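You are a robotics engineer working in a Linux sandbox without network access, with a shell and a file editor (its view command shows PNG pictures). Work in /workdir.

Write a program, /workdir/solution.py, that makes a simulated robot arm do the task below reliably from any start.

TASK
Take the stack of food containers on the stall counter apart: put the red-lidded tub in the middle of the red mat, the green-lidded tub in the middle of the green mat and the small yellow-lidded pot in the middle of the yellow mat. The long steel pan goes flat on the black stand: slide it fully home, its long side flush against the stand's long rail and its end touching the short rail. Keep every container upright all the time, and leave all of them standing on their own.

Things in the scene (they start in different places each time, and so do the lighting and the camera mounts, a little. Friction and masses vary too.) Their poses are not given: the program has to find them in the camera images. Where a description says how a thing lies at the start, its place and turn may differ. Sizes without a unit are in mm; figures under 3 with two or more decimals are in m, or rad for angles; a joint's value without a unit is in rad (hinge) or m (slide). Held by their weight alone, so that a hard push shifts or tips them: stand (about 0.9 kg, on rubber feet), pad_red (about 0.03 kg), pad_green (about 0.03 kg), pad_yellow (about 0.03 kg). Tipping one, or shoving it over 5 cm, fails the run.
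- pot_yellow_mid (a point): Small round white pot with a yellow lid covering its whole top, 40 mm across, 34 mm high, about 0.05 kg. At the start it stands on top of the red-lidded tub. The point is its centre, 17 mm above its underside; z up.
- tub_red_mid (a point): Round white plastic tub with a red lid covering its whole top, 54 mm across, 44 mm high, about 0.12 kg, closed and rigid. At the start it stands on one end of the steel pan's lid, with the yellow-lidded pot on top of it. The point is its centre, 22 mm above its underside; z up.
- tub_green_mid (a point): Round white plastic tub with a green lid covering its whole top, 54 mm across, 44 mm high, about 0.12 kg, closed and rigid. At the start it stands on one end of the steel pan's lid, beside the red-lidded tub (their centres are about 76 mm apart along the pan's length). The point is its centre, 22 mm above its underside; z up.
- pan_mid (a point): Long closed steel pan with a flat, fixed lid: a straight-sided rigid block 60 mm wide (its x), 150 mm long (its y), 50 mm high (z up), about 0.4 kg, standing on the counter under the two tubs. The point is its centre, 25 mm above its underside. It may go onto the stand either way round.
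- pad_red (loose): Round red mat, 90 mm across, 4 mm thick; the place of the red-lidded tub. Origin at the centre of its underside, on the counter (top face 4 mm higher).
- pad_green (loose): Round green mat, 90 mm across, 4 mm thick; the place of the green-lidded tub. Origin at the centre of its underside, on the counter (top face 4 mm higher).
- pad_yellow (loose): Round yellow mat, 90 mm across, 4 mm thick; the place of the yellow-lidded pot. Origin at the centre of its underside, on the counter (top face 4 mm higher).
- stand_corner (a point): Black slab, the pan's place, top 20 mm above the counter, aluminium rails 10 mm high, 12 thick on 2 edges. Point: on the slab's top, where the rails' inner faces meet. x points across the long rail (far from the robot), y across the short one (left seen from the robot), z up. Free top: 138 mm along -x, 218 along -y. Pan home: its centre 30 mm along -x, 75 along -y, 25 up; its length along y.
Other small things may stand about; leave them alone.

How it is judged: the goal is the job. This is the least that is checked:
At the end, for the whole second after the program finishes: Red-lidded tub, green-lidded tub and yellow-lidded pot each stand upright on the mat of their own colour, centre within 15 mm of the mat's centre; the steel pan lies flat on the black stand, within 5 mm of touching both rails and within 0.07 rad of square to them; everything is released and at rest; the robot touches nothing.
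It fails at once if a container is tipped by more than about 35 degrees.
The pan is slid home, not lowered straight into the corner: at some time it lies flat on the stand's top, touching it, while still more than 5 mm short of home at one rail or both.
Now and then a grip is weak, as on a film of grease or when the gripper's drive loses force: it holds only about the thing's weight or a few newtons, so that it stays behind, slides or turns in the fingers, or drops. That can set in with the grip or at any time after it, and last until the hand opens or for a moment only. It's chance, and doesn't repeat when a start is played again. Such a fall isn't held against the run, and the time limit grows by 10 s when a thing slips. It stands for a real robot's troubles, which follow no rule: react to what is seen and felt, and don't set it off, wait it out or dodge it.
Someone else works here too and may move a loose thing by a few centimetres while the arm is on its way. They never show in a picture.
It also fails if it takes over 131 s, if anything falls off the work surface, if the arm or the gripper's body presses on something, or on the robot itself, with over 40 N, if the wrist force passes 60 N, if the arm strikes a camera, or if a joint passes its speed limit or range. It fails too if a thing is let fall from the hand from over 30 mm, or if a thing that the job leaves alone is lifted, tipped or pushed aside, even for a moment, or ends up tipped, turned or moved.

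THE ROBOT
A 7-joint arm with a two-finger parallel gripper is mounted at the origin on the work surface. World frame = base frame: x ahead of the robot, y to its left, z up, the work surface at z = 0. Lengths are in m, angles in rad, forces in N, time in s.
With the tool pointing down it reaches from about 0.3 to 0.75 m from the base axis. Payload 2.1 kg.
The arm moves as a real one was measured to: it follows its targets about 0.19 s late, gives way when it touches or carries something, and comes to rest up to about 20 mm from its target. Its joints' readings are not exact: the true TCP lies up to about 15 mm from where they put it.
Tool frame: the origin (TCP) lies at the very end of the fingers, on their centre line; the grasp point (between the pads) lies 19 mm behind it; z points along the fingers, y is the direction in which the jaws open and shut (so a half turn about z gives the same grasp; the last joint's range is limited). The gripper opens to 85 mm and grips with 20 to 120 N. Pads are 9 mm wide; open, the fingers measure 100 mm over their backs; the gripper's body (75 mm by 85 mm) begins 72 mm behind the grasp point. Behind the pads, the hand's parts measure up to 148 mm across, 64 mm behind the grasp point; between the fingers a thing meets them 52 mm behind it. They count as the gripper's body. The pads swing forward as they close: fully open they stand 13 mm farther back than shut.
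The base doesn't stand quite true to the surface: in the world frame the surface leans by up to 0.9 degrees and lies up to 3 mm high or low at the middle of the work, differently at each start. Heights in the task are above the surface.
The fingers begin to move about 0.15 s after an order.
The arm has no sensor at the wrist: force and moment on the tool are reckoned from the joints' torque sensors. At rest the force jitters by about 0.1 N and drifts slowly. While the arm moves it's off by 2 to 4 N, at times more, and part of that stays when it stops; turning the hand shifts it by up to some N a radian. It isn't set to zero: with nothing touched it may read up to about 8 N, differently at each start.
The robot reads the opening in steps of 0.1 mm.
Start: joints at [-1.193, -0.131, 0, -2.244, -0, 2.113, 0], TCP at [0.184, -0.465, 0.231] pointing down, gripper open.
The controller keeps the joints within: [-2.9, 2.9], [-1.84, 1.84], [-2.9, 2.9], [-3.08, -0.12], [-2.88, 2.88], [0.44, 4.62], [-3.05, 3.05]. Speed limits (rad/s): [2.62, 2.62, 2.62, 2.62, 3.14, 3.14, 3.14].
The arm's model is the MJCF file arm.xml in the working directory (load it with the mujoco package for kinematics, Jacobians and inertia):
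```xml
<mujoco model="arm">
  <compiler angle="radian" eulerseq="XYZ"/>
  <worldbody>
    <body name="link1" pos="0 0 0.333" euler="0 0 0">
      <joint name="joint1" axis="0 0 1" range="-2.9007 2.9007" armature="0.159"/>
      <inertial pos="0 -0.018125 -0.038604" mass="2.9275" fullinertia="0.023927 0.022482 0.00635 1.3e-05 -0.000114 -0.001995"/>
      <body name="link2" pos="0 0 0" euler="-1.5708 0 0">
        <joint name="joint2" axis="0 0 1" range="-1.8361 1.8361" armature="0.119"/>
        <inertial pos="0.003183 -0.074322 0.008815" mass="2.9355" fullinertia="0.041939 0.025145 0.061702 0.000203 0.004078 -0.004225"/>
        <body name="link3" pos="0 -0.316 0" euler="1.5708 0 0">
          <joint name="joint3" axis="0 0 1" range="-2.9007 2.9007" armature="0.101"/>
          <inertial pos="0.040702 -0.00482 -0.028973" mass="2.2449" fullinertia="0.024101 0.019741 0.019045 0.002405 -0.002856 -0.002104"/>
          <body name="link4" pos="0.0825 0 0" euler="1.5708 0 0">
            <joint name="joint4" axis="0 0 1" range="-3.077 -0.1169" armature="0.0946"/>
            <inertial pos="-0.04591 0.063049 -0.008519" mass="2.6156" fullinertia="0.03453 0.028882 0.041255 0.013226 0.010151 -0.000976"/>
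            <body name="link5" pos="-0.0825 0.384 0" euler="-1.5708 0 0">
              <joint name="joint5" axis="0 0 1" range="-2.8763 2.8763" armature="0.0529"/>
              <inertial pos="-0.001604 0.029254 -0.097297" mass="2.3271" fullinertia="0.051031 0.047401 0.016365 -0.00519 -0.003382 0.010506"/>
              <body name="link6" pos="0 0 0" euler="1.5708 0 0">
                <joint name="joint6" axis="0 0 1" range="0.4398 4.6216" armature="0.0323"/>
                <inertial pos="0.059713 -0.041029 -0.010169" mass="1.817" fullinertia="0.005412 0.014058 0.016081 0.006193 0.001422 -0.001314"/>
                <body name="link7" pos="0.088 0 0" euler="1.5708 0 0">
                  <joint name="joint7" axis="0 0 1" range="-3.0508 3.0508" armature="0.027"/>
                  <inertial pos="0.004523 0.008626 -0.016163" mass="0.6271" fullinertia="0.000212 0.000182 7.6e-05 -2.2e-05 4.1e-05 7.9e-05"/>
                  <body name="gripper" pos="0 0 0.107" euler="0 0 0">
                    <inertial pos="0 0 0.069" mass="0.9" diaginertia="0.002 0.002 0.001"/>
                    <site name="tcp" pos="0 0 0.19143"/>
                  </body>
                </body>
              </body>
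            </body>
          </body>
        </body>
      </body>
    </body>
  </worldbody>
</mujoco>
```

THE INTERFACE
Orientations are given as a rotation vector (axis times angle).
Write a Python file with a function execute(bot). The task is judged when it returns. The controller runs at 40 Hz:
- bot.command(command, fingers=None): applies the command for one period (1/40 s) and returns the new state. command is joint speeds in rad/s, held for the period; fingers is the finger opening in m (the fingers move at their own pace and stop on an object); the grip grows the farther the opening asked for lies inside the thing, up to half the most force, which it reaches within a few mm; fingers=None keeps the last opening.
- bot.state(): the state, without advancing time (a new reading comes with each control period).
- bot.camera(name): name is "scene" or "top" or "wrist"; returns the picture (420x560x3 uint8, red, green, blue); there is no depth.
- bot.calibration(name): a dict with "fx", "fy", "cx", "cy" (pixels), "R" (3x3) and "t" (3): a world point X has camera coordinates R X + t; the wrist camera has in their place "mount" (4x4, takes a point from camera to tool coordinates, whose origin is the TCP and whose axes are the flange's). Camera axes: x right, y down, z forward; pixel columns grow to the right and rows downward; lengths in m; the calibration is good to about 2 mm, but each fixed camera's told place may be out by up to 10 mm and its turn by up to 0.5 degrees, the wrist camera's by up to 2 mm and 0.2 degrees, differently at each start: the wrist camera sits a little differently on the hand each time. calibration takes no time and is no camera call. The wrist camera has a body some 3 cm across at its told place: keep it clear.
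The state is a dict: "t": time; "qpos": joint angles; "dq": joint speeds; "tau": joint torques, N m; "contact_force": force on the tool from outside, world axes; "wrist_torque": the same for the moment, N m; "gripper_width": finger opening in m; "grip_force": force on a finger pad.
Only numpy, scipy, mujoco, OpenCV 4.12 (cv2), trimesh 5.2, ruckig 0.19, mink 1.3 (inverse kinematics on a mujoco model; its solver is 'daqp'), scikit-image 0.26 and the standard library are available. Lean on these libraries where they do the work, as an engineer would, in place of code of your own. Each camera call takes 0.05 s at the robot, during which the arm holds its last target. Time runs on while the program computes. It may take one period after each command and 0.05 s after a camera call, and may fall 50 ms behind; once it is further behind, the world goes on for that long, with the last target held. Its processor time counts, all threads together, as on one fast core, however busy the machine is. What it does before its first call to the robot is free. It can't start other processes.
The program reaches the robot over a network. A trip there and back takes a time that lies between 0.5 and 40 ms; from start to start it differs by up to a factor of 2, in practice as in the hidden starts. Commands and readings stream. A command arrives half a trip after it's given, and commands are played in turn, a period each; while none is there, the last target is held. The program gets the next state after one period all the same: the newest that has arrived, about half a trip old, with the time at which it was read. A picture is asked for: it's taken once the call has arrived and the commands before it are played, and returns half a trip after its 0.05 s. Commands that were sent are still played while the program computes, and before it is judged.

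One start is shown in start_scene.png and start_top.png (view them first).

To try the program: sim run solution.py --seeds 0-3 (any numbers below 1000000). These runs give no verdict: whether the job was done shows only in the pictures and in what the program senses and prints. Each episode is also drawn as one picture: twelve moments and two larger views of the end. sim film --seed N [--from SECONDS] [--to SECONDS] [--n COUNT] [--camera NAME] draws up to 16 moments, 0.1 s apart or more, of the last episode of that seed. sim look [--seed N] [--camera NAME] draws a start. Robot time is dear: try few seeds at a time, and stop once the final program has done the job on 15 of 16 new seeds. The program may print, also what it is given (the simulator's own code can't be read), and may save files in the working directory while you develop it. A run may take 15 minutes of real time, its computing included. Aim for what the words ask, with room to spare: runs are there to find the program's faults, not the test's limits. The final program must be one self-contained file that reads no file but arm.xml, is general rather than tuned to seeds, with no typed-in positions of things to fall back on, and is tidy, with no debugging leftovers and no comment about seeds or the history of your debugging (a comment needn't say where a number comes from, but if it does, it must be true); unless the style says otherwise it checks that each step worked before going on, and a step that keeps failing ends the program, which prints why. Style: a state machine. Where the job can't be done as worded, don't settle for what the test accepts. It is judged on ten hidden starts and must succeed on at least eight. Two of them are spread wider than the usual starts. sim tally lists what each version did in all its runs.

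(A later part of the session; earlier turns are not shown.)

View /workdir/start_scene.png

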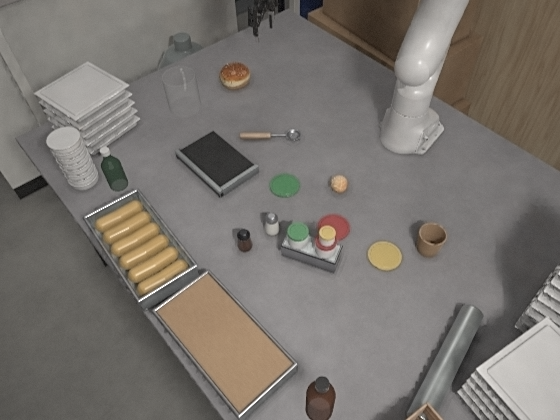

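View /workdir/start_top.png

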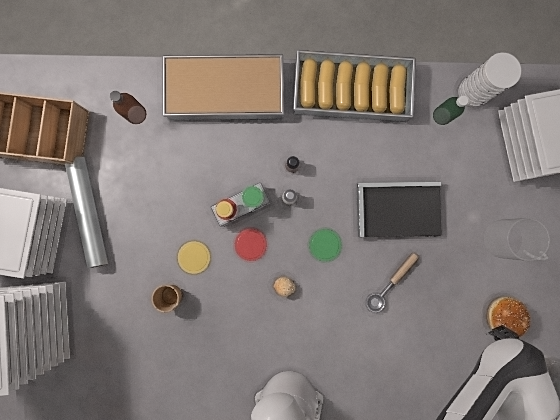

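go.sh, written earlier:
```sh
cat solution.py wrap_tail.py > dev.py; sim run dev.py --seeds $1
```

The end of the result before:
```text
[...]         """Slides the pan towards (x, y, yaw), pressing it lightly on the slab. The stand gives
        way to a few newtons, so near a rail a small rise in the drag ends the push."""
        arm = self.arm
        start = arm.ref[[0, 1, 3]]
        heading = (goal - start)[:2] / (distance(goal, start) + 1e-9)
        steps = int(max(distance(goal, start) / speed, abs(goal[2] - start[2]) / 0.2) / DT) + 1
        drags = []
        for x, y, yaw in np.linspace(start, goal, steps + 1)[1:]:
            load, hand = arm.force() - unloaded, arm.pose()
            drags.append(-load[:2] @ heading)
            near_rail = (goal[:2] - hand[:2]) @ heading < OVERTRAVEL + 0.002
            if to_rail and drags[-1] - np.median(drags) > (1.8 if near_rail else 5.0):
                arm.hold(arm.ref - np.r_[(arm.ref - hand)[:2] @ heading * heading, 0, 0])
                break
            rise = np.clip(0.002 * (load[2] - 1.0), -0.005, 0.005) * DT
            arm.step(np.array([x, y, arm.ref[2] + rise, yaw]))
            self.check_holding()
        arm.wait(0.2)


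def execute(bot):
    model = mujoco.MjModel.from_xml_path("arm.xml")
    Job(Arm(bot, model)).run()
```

```bash
cd /workdir && md5sum solution.py && sim run solution.py --seeds 200-203
```

```text
e9a2037e08aef8970317cd34321a2885  solution.py
seed 200: ran (59.82 s, 0.8 s of it while the program computed)
  peaks (forces smoothed over 0.04 s; joint_speed as a share of its limit): {'wrist_N': 7.92, 'joint_speed': 0.45}
  printed:
     13.3 s  yellow pot: VERIFY failed: cannot see it
     22.9 s  yellow pot: APPROACH failed: cannot see it
     31.5 s  yellow pot: APPROACH failed: cannot see it
     40.1 s  yellow pot: APPROACH failed: cannot see it
     48.7 s  yellow pot: APPROACH failed: cannot see it
     57.9 s  yellow pot: APPROACH failed: cannot see it
    Gave up on the yellow pot at failure 6. APPROACH failed: cannot see it.
seed 201: ran (78.04 s, 2.02 s of it while the program computed)
  peaks (forces smoothed over 0.04 s; joint_speed as a share of its limit): {'wrist_N': 9.84, 'joint_speed': 0.51}
  printed:
     13.4 s  yellow pot: stands (1.1, -2.2) mm from its place
     28.0 s  red tub: stands (-1.1, -2.0) mm from its place
     42.4 s  green tub: stands (1.9, -1.6) mm from its place
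     66.3 s  pan: stands (-1.2, 0.2) mm from its place, -0.005 rad from square
     69.6 s  yellow pot: stands (0.4, -2.2) mm from its place
     72.9 s  red tub: stands (-1.1, -2.0) mm from its place
     76.7 s  green tub: stands (1.8, -1.6) mm from its place
    Done: every container stands in its place.
seed 202: ran (86.89 s, 1.48 s of it while the program computed)
  peaks (forces smoothed over 0.04 s; joint_speed as a share of its limit): {'wrist_N': 10.06, 'joint_speed': 0.38}
  printed:
      5.5 s  yellow pot: GRASP failed: the grip is weak
     10.9 s  yellow pot: GRASP failed: the grip is weak
     22.7 s  yellow pot: stands (-0.2, -3.4) mm from its place
     36.8 s  red tub: stands (0.4, -3.0) mm from its place
     52.0 s  green tub: stands (2.4, -1.1) mm from its place
     75.9 s  pan: stands (-2.3, 0.5) mm from its place, 0.008 rad from square
     79.5 s  yellow pot: stands (-0.1, -3.4) mm from its place
     82.6 s  red tub: stands (0.5, -2.9) mm from its place
     85.6 s  green tub: stands (2.4, -1.1) mm from its place
    Done: every container stands in its place.
seed 203: ran (89.55 s, 2.79 s of it while the program computed)
  peaks (forces smoothed over 0.04 s; joint_speed as a share of its limit): {'wrist_N': 8.97, 'joint_speed': 0.47}; upsets: ['pad_red was moved 23 mm at 33.5 s']
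  printed:
      6.9 s  yellow pot: GRASP failed: the grip is weak
     12.8 s  yellow pot: GRASP failed: the grip is weak
     24.4 s  yellow pot: stands (2.3, -2.0) mm from its place
     38.7 s  red tub: stands (-0.9, -3.1) mm from its place
     53.6 s  green tub: stands (1.7, -2.0) mm from its place
     77.8 s  pan: stands (-0.4, 1.2) mm from its place, 0.008 rad from square
     81.0 s  yellow pot: stands (2.2, -2.2) mm from its place
     84.5 s  red tub: stands (-0.7, -2.9) mm from its place
     88.2 s  green tub: stands (1.9, -1.7) mm from its place
    Done: every container stands in its place.
seed 200 drawn, picture: /workdir/pics/film_34_200.png
seed 201 drawn, picture: /workdir/pics/film_34_201.png
seed 202 drawn, picture: /workdir/pics/film_34_202.png
seed 203 drawn, picture: /workdir/pics/film_34_203.png
4 run
```

View /workdir/pics/film_34_200.png

```bash
cd /workdir && cat go.sh wrap_tail.py show.py gf.py; ls
```

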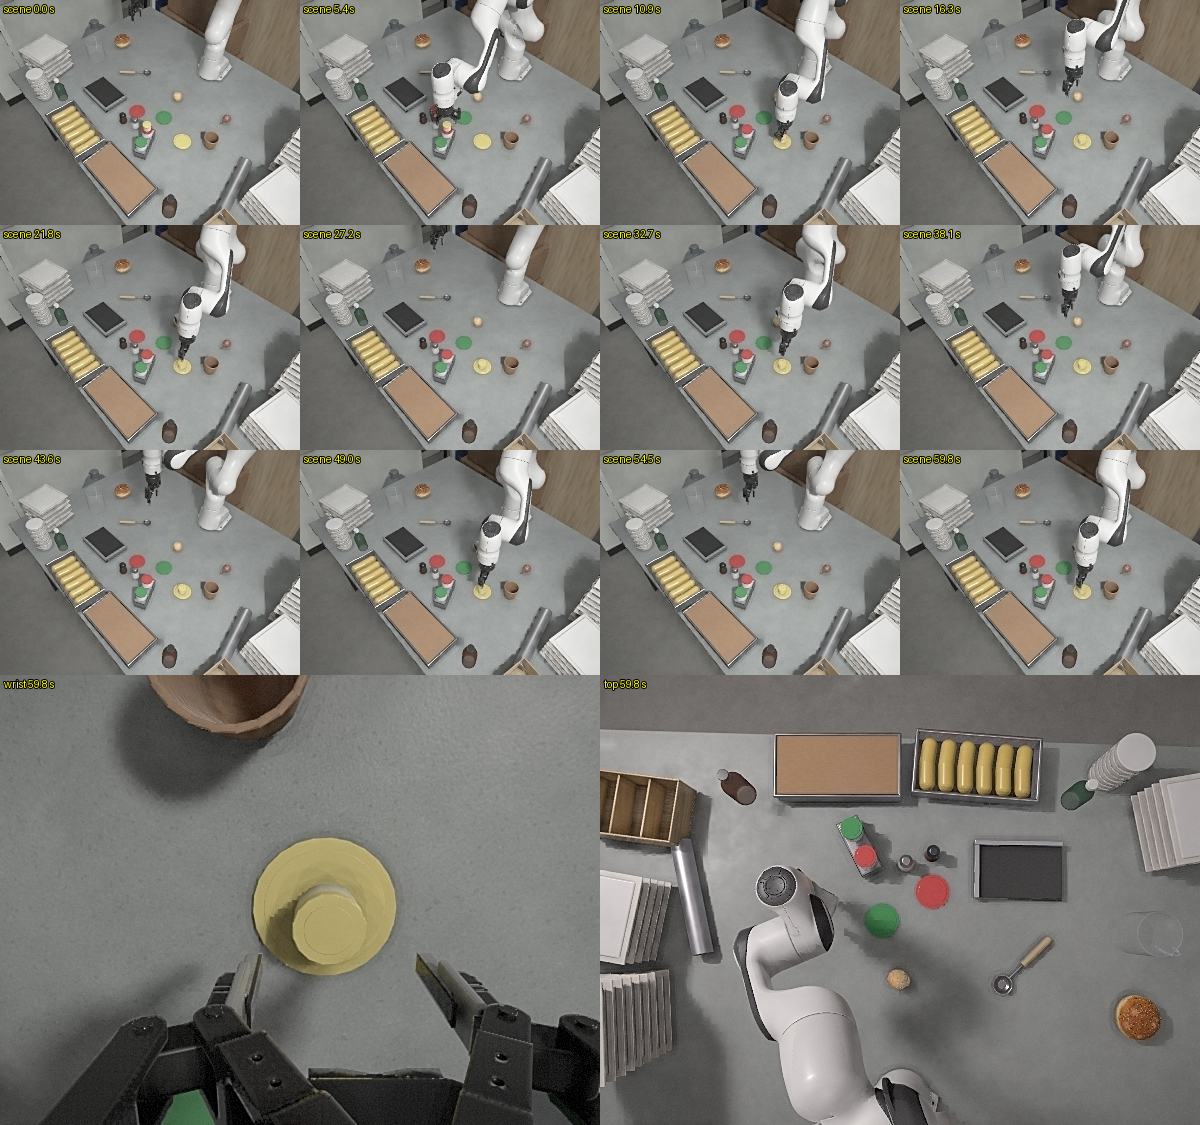

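```text
cat solution.py wrap_tail.py > dev.py; sim run dev.py --seeds $1


# ======== development logging ========
import pickle as _pk, traceback as _tb, sys as _sys
_execute = execute
class _Rec:
    def __init__(s, bot): s.bot=bot; s.log=[]; s.pics=[]; s.fits=[]
    def state(s): return s.bot.state()
    def calibration(s,n): return s.bot.calibration(n)
    def command(s,v,f=None):
        st=s.bot.command(v,f); a=_sys._getframe(1).f_locals.get('self')
        s.log.append(dict(st,ref=a.ref.copy(),f=f,I=a.integral.copy())); return st
    def camera(s,n):
        im=s.bot.camera(n); s.pics.append((n,im,s.bot.state())); return im
def execute(bot):
    r=_Rec(bot); g=globals()
    def spy(name):
        f=g[name]
        def w(view,*a,**k):
            out=f(view,*a,**k)
            aa=tuple(('pan' if x is PAN_SHAPE else 'stand' if x is STAND_SHAPE else x.points.copy()) if isinstance(x,Shape) else (x.copy() if isinstance(x,np.ndarray) else x) for x in a)
            r.fits.append((len(r.pics)-1,name,aa,k,tuple(out))); return out
        g[name]=w
    spy('find_disc'); spy('find_shape')
    tag='%05d'%(int(bot.calibration('top')['t'][1]*1e8)%100000)
    try: _execute(r)
    except Exception: print(_tb.format_exc())
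    finally:
        print('log',tag)
        _pk.dump((r.log,r.pics,r.fits,{n:bot.calibration(n) for n in('top','scene','wrist')}),open(f'd/{tag}.pkl','wb'))
import pickle,sys
from util import *
import solution as S
def load(tag):
    log,pics,fits,cal=pickle.load(open(f'd/{tag}.pkl','rb'))
    views=[S.View(im,cal[n],fk(st['qpos']) if n=='wrist' else None) for n,im,st in pics]
    for v,(n,im,st) in zip(views,pics):
        if n=='wrist':
            T=fk(st['qpos'])
            for part in S.hand_parts(st['gripper_width']): v.hide(part@T[:3,:3].T+T[:3,3])
    return log,pics,fits,cal,views
def draw(im,v,name,a,out,col,sc=1):
    pose,share=out
    if pose is None: return
    if name=='find_disc':
        th=np.linspace(0,6.283,40);P=np.c_[np.cos(th)*a[1],np.sin(th)*a[1],0*th]+pose[:3]
    elif not isinstance(a[0],str): P=np.c_[a[0][:,:2]@S.turn(pose[3]).T,a[0][:,2]]+pose[:3]
    else: P=(S.PAN_SHAPE if a[0]=='pan' else S.STAND_SHAPE).placed(pose)[0]
    for p in v.project(P): cv2.circle(im,tuple((((p+.5)*sc-.5)*16).astype(int).tolist()),12,col,-1,cv2.LINE_AA,4)
if __name__=='__main__':
    tag=sys.argv[1];t0,t1=map(float,sys.argv[3:5]) if len(sys.argv)>3 else (0,999)
    log,pics,fits,cal,views=load(tag)
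    if sys.argv[2]=='p':
        log=[l for l in log if t0<=l['t']<=t1];A=lambda k:np.array([l[k] for l in log]);t=A('t');T=np.array([fk(q) for q in A('qpos')]);p=T[:,:3,3]
        ref=A('ref');refd=np.vstack([ref[:1]]*4+[ref[:-4]])
        plot(t,[('p-p0',p-p[0]),('err',np.clip((p-refd[:,:3])*1e3,-12,12)),('tilt',T[:,:2,2]),('F',A('contact_force')),('w',np.c_[A('gripper_width'),A('f')]),('gf',A('grip_force'))],H=200)
    else:
        out=[];sc=float(sys.argv[5]) if len(sys.argv)>5 else 1
        for i,(v,p) in enumerate(zip(views,pics)):
            if not t0<=p[2]['t']<=t1: continue
            im=cv2.resize(v.image[...,::-1].copy(),None,fx=sc,fy=sc,interpolation=cv2.INTER_CUBIC);k=0
            cv2.putText(im,'%d t=%.1f'%(i,p[2]['t']),(4,14),0,.5,(0,255,255))
            for f in fits:
                if f[0]==i:
                    col=[(255,0,255),(255,255,0),(0,128,255),(255,0,0)][k%4];draw(im,v,f[1],f[2],f[4],col,sc);k+=1
                    if f[4][0] is not None: cv2.putText(im,'%s %s %.2f'%(f[2][0] if isinstance(f[2][0],str) else 'wall',np.round(f[4][0]*1e3,1).tolist(),f[4][1]),(4,14+14*k),0,.42,col)
            out.append(im)
        mont(out,max(1,int(3.4/sc)) if sc<1.4 else 2)
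import pickle,sys,numpy as np
for tag in sys.argv[1:]:
    log=pickle.load(open(f'd/{tag}.pkl','rb'))[0];o=[];prev=None;since=0
    for l in log:
        since=since+1 if prev and l['f']==prev['f'] else 0
        if prev and since>12 and (abs(l['grip_force']-prev['grip_force'])>4): o.append('%.2f gf %.1f->%.1f w %.1f'%(l['t'],prev['grip_force'],l['grip_force'],l['gripper_width']*1e3))
        if since==11 and l['f']<.05: o.append('[%.1f: %.0fN %.1f]'%(l['t'],l['grip_force'],l['gripper_width']*1e3))
        prev=l
    print(tag,*o)
a.png
an1.py
an10.py
an11.py
an12.py
an13.py
an14.py
an15.py
an16.py
an17.py
an18.py
an2.py
an3.py
an4.py
an5.py
an6.py
an7.py
an8.py
an9.py
arm.xml
armpart.py
b.png
d
dev.py
devi.py
gf.py
go.sh
id.py
inject.py
loc.py
m.png
m2.png
o
o0
o1
o12
o2
o3
pics
probe0.py
probe1.py
show.py
sl.py
solution.py
start_scene.png
start_top.png
util.py
vispart.py
wrap_tail.py
```

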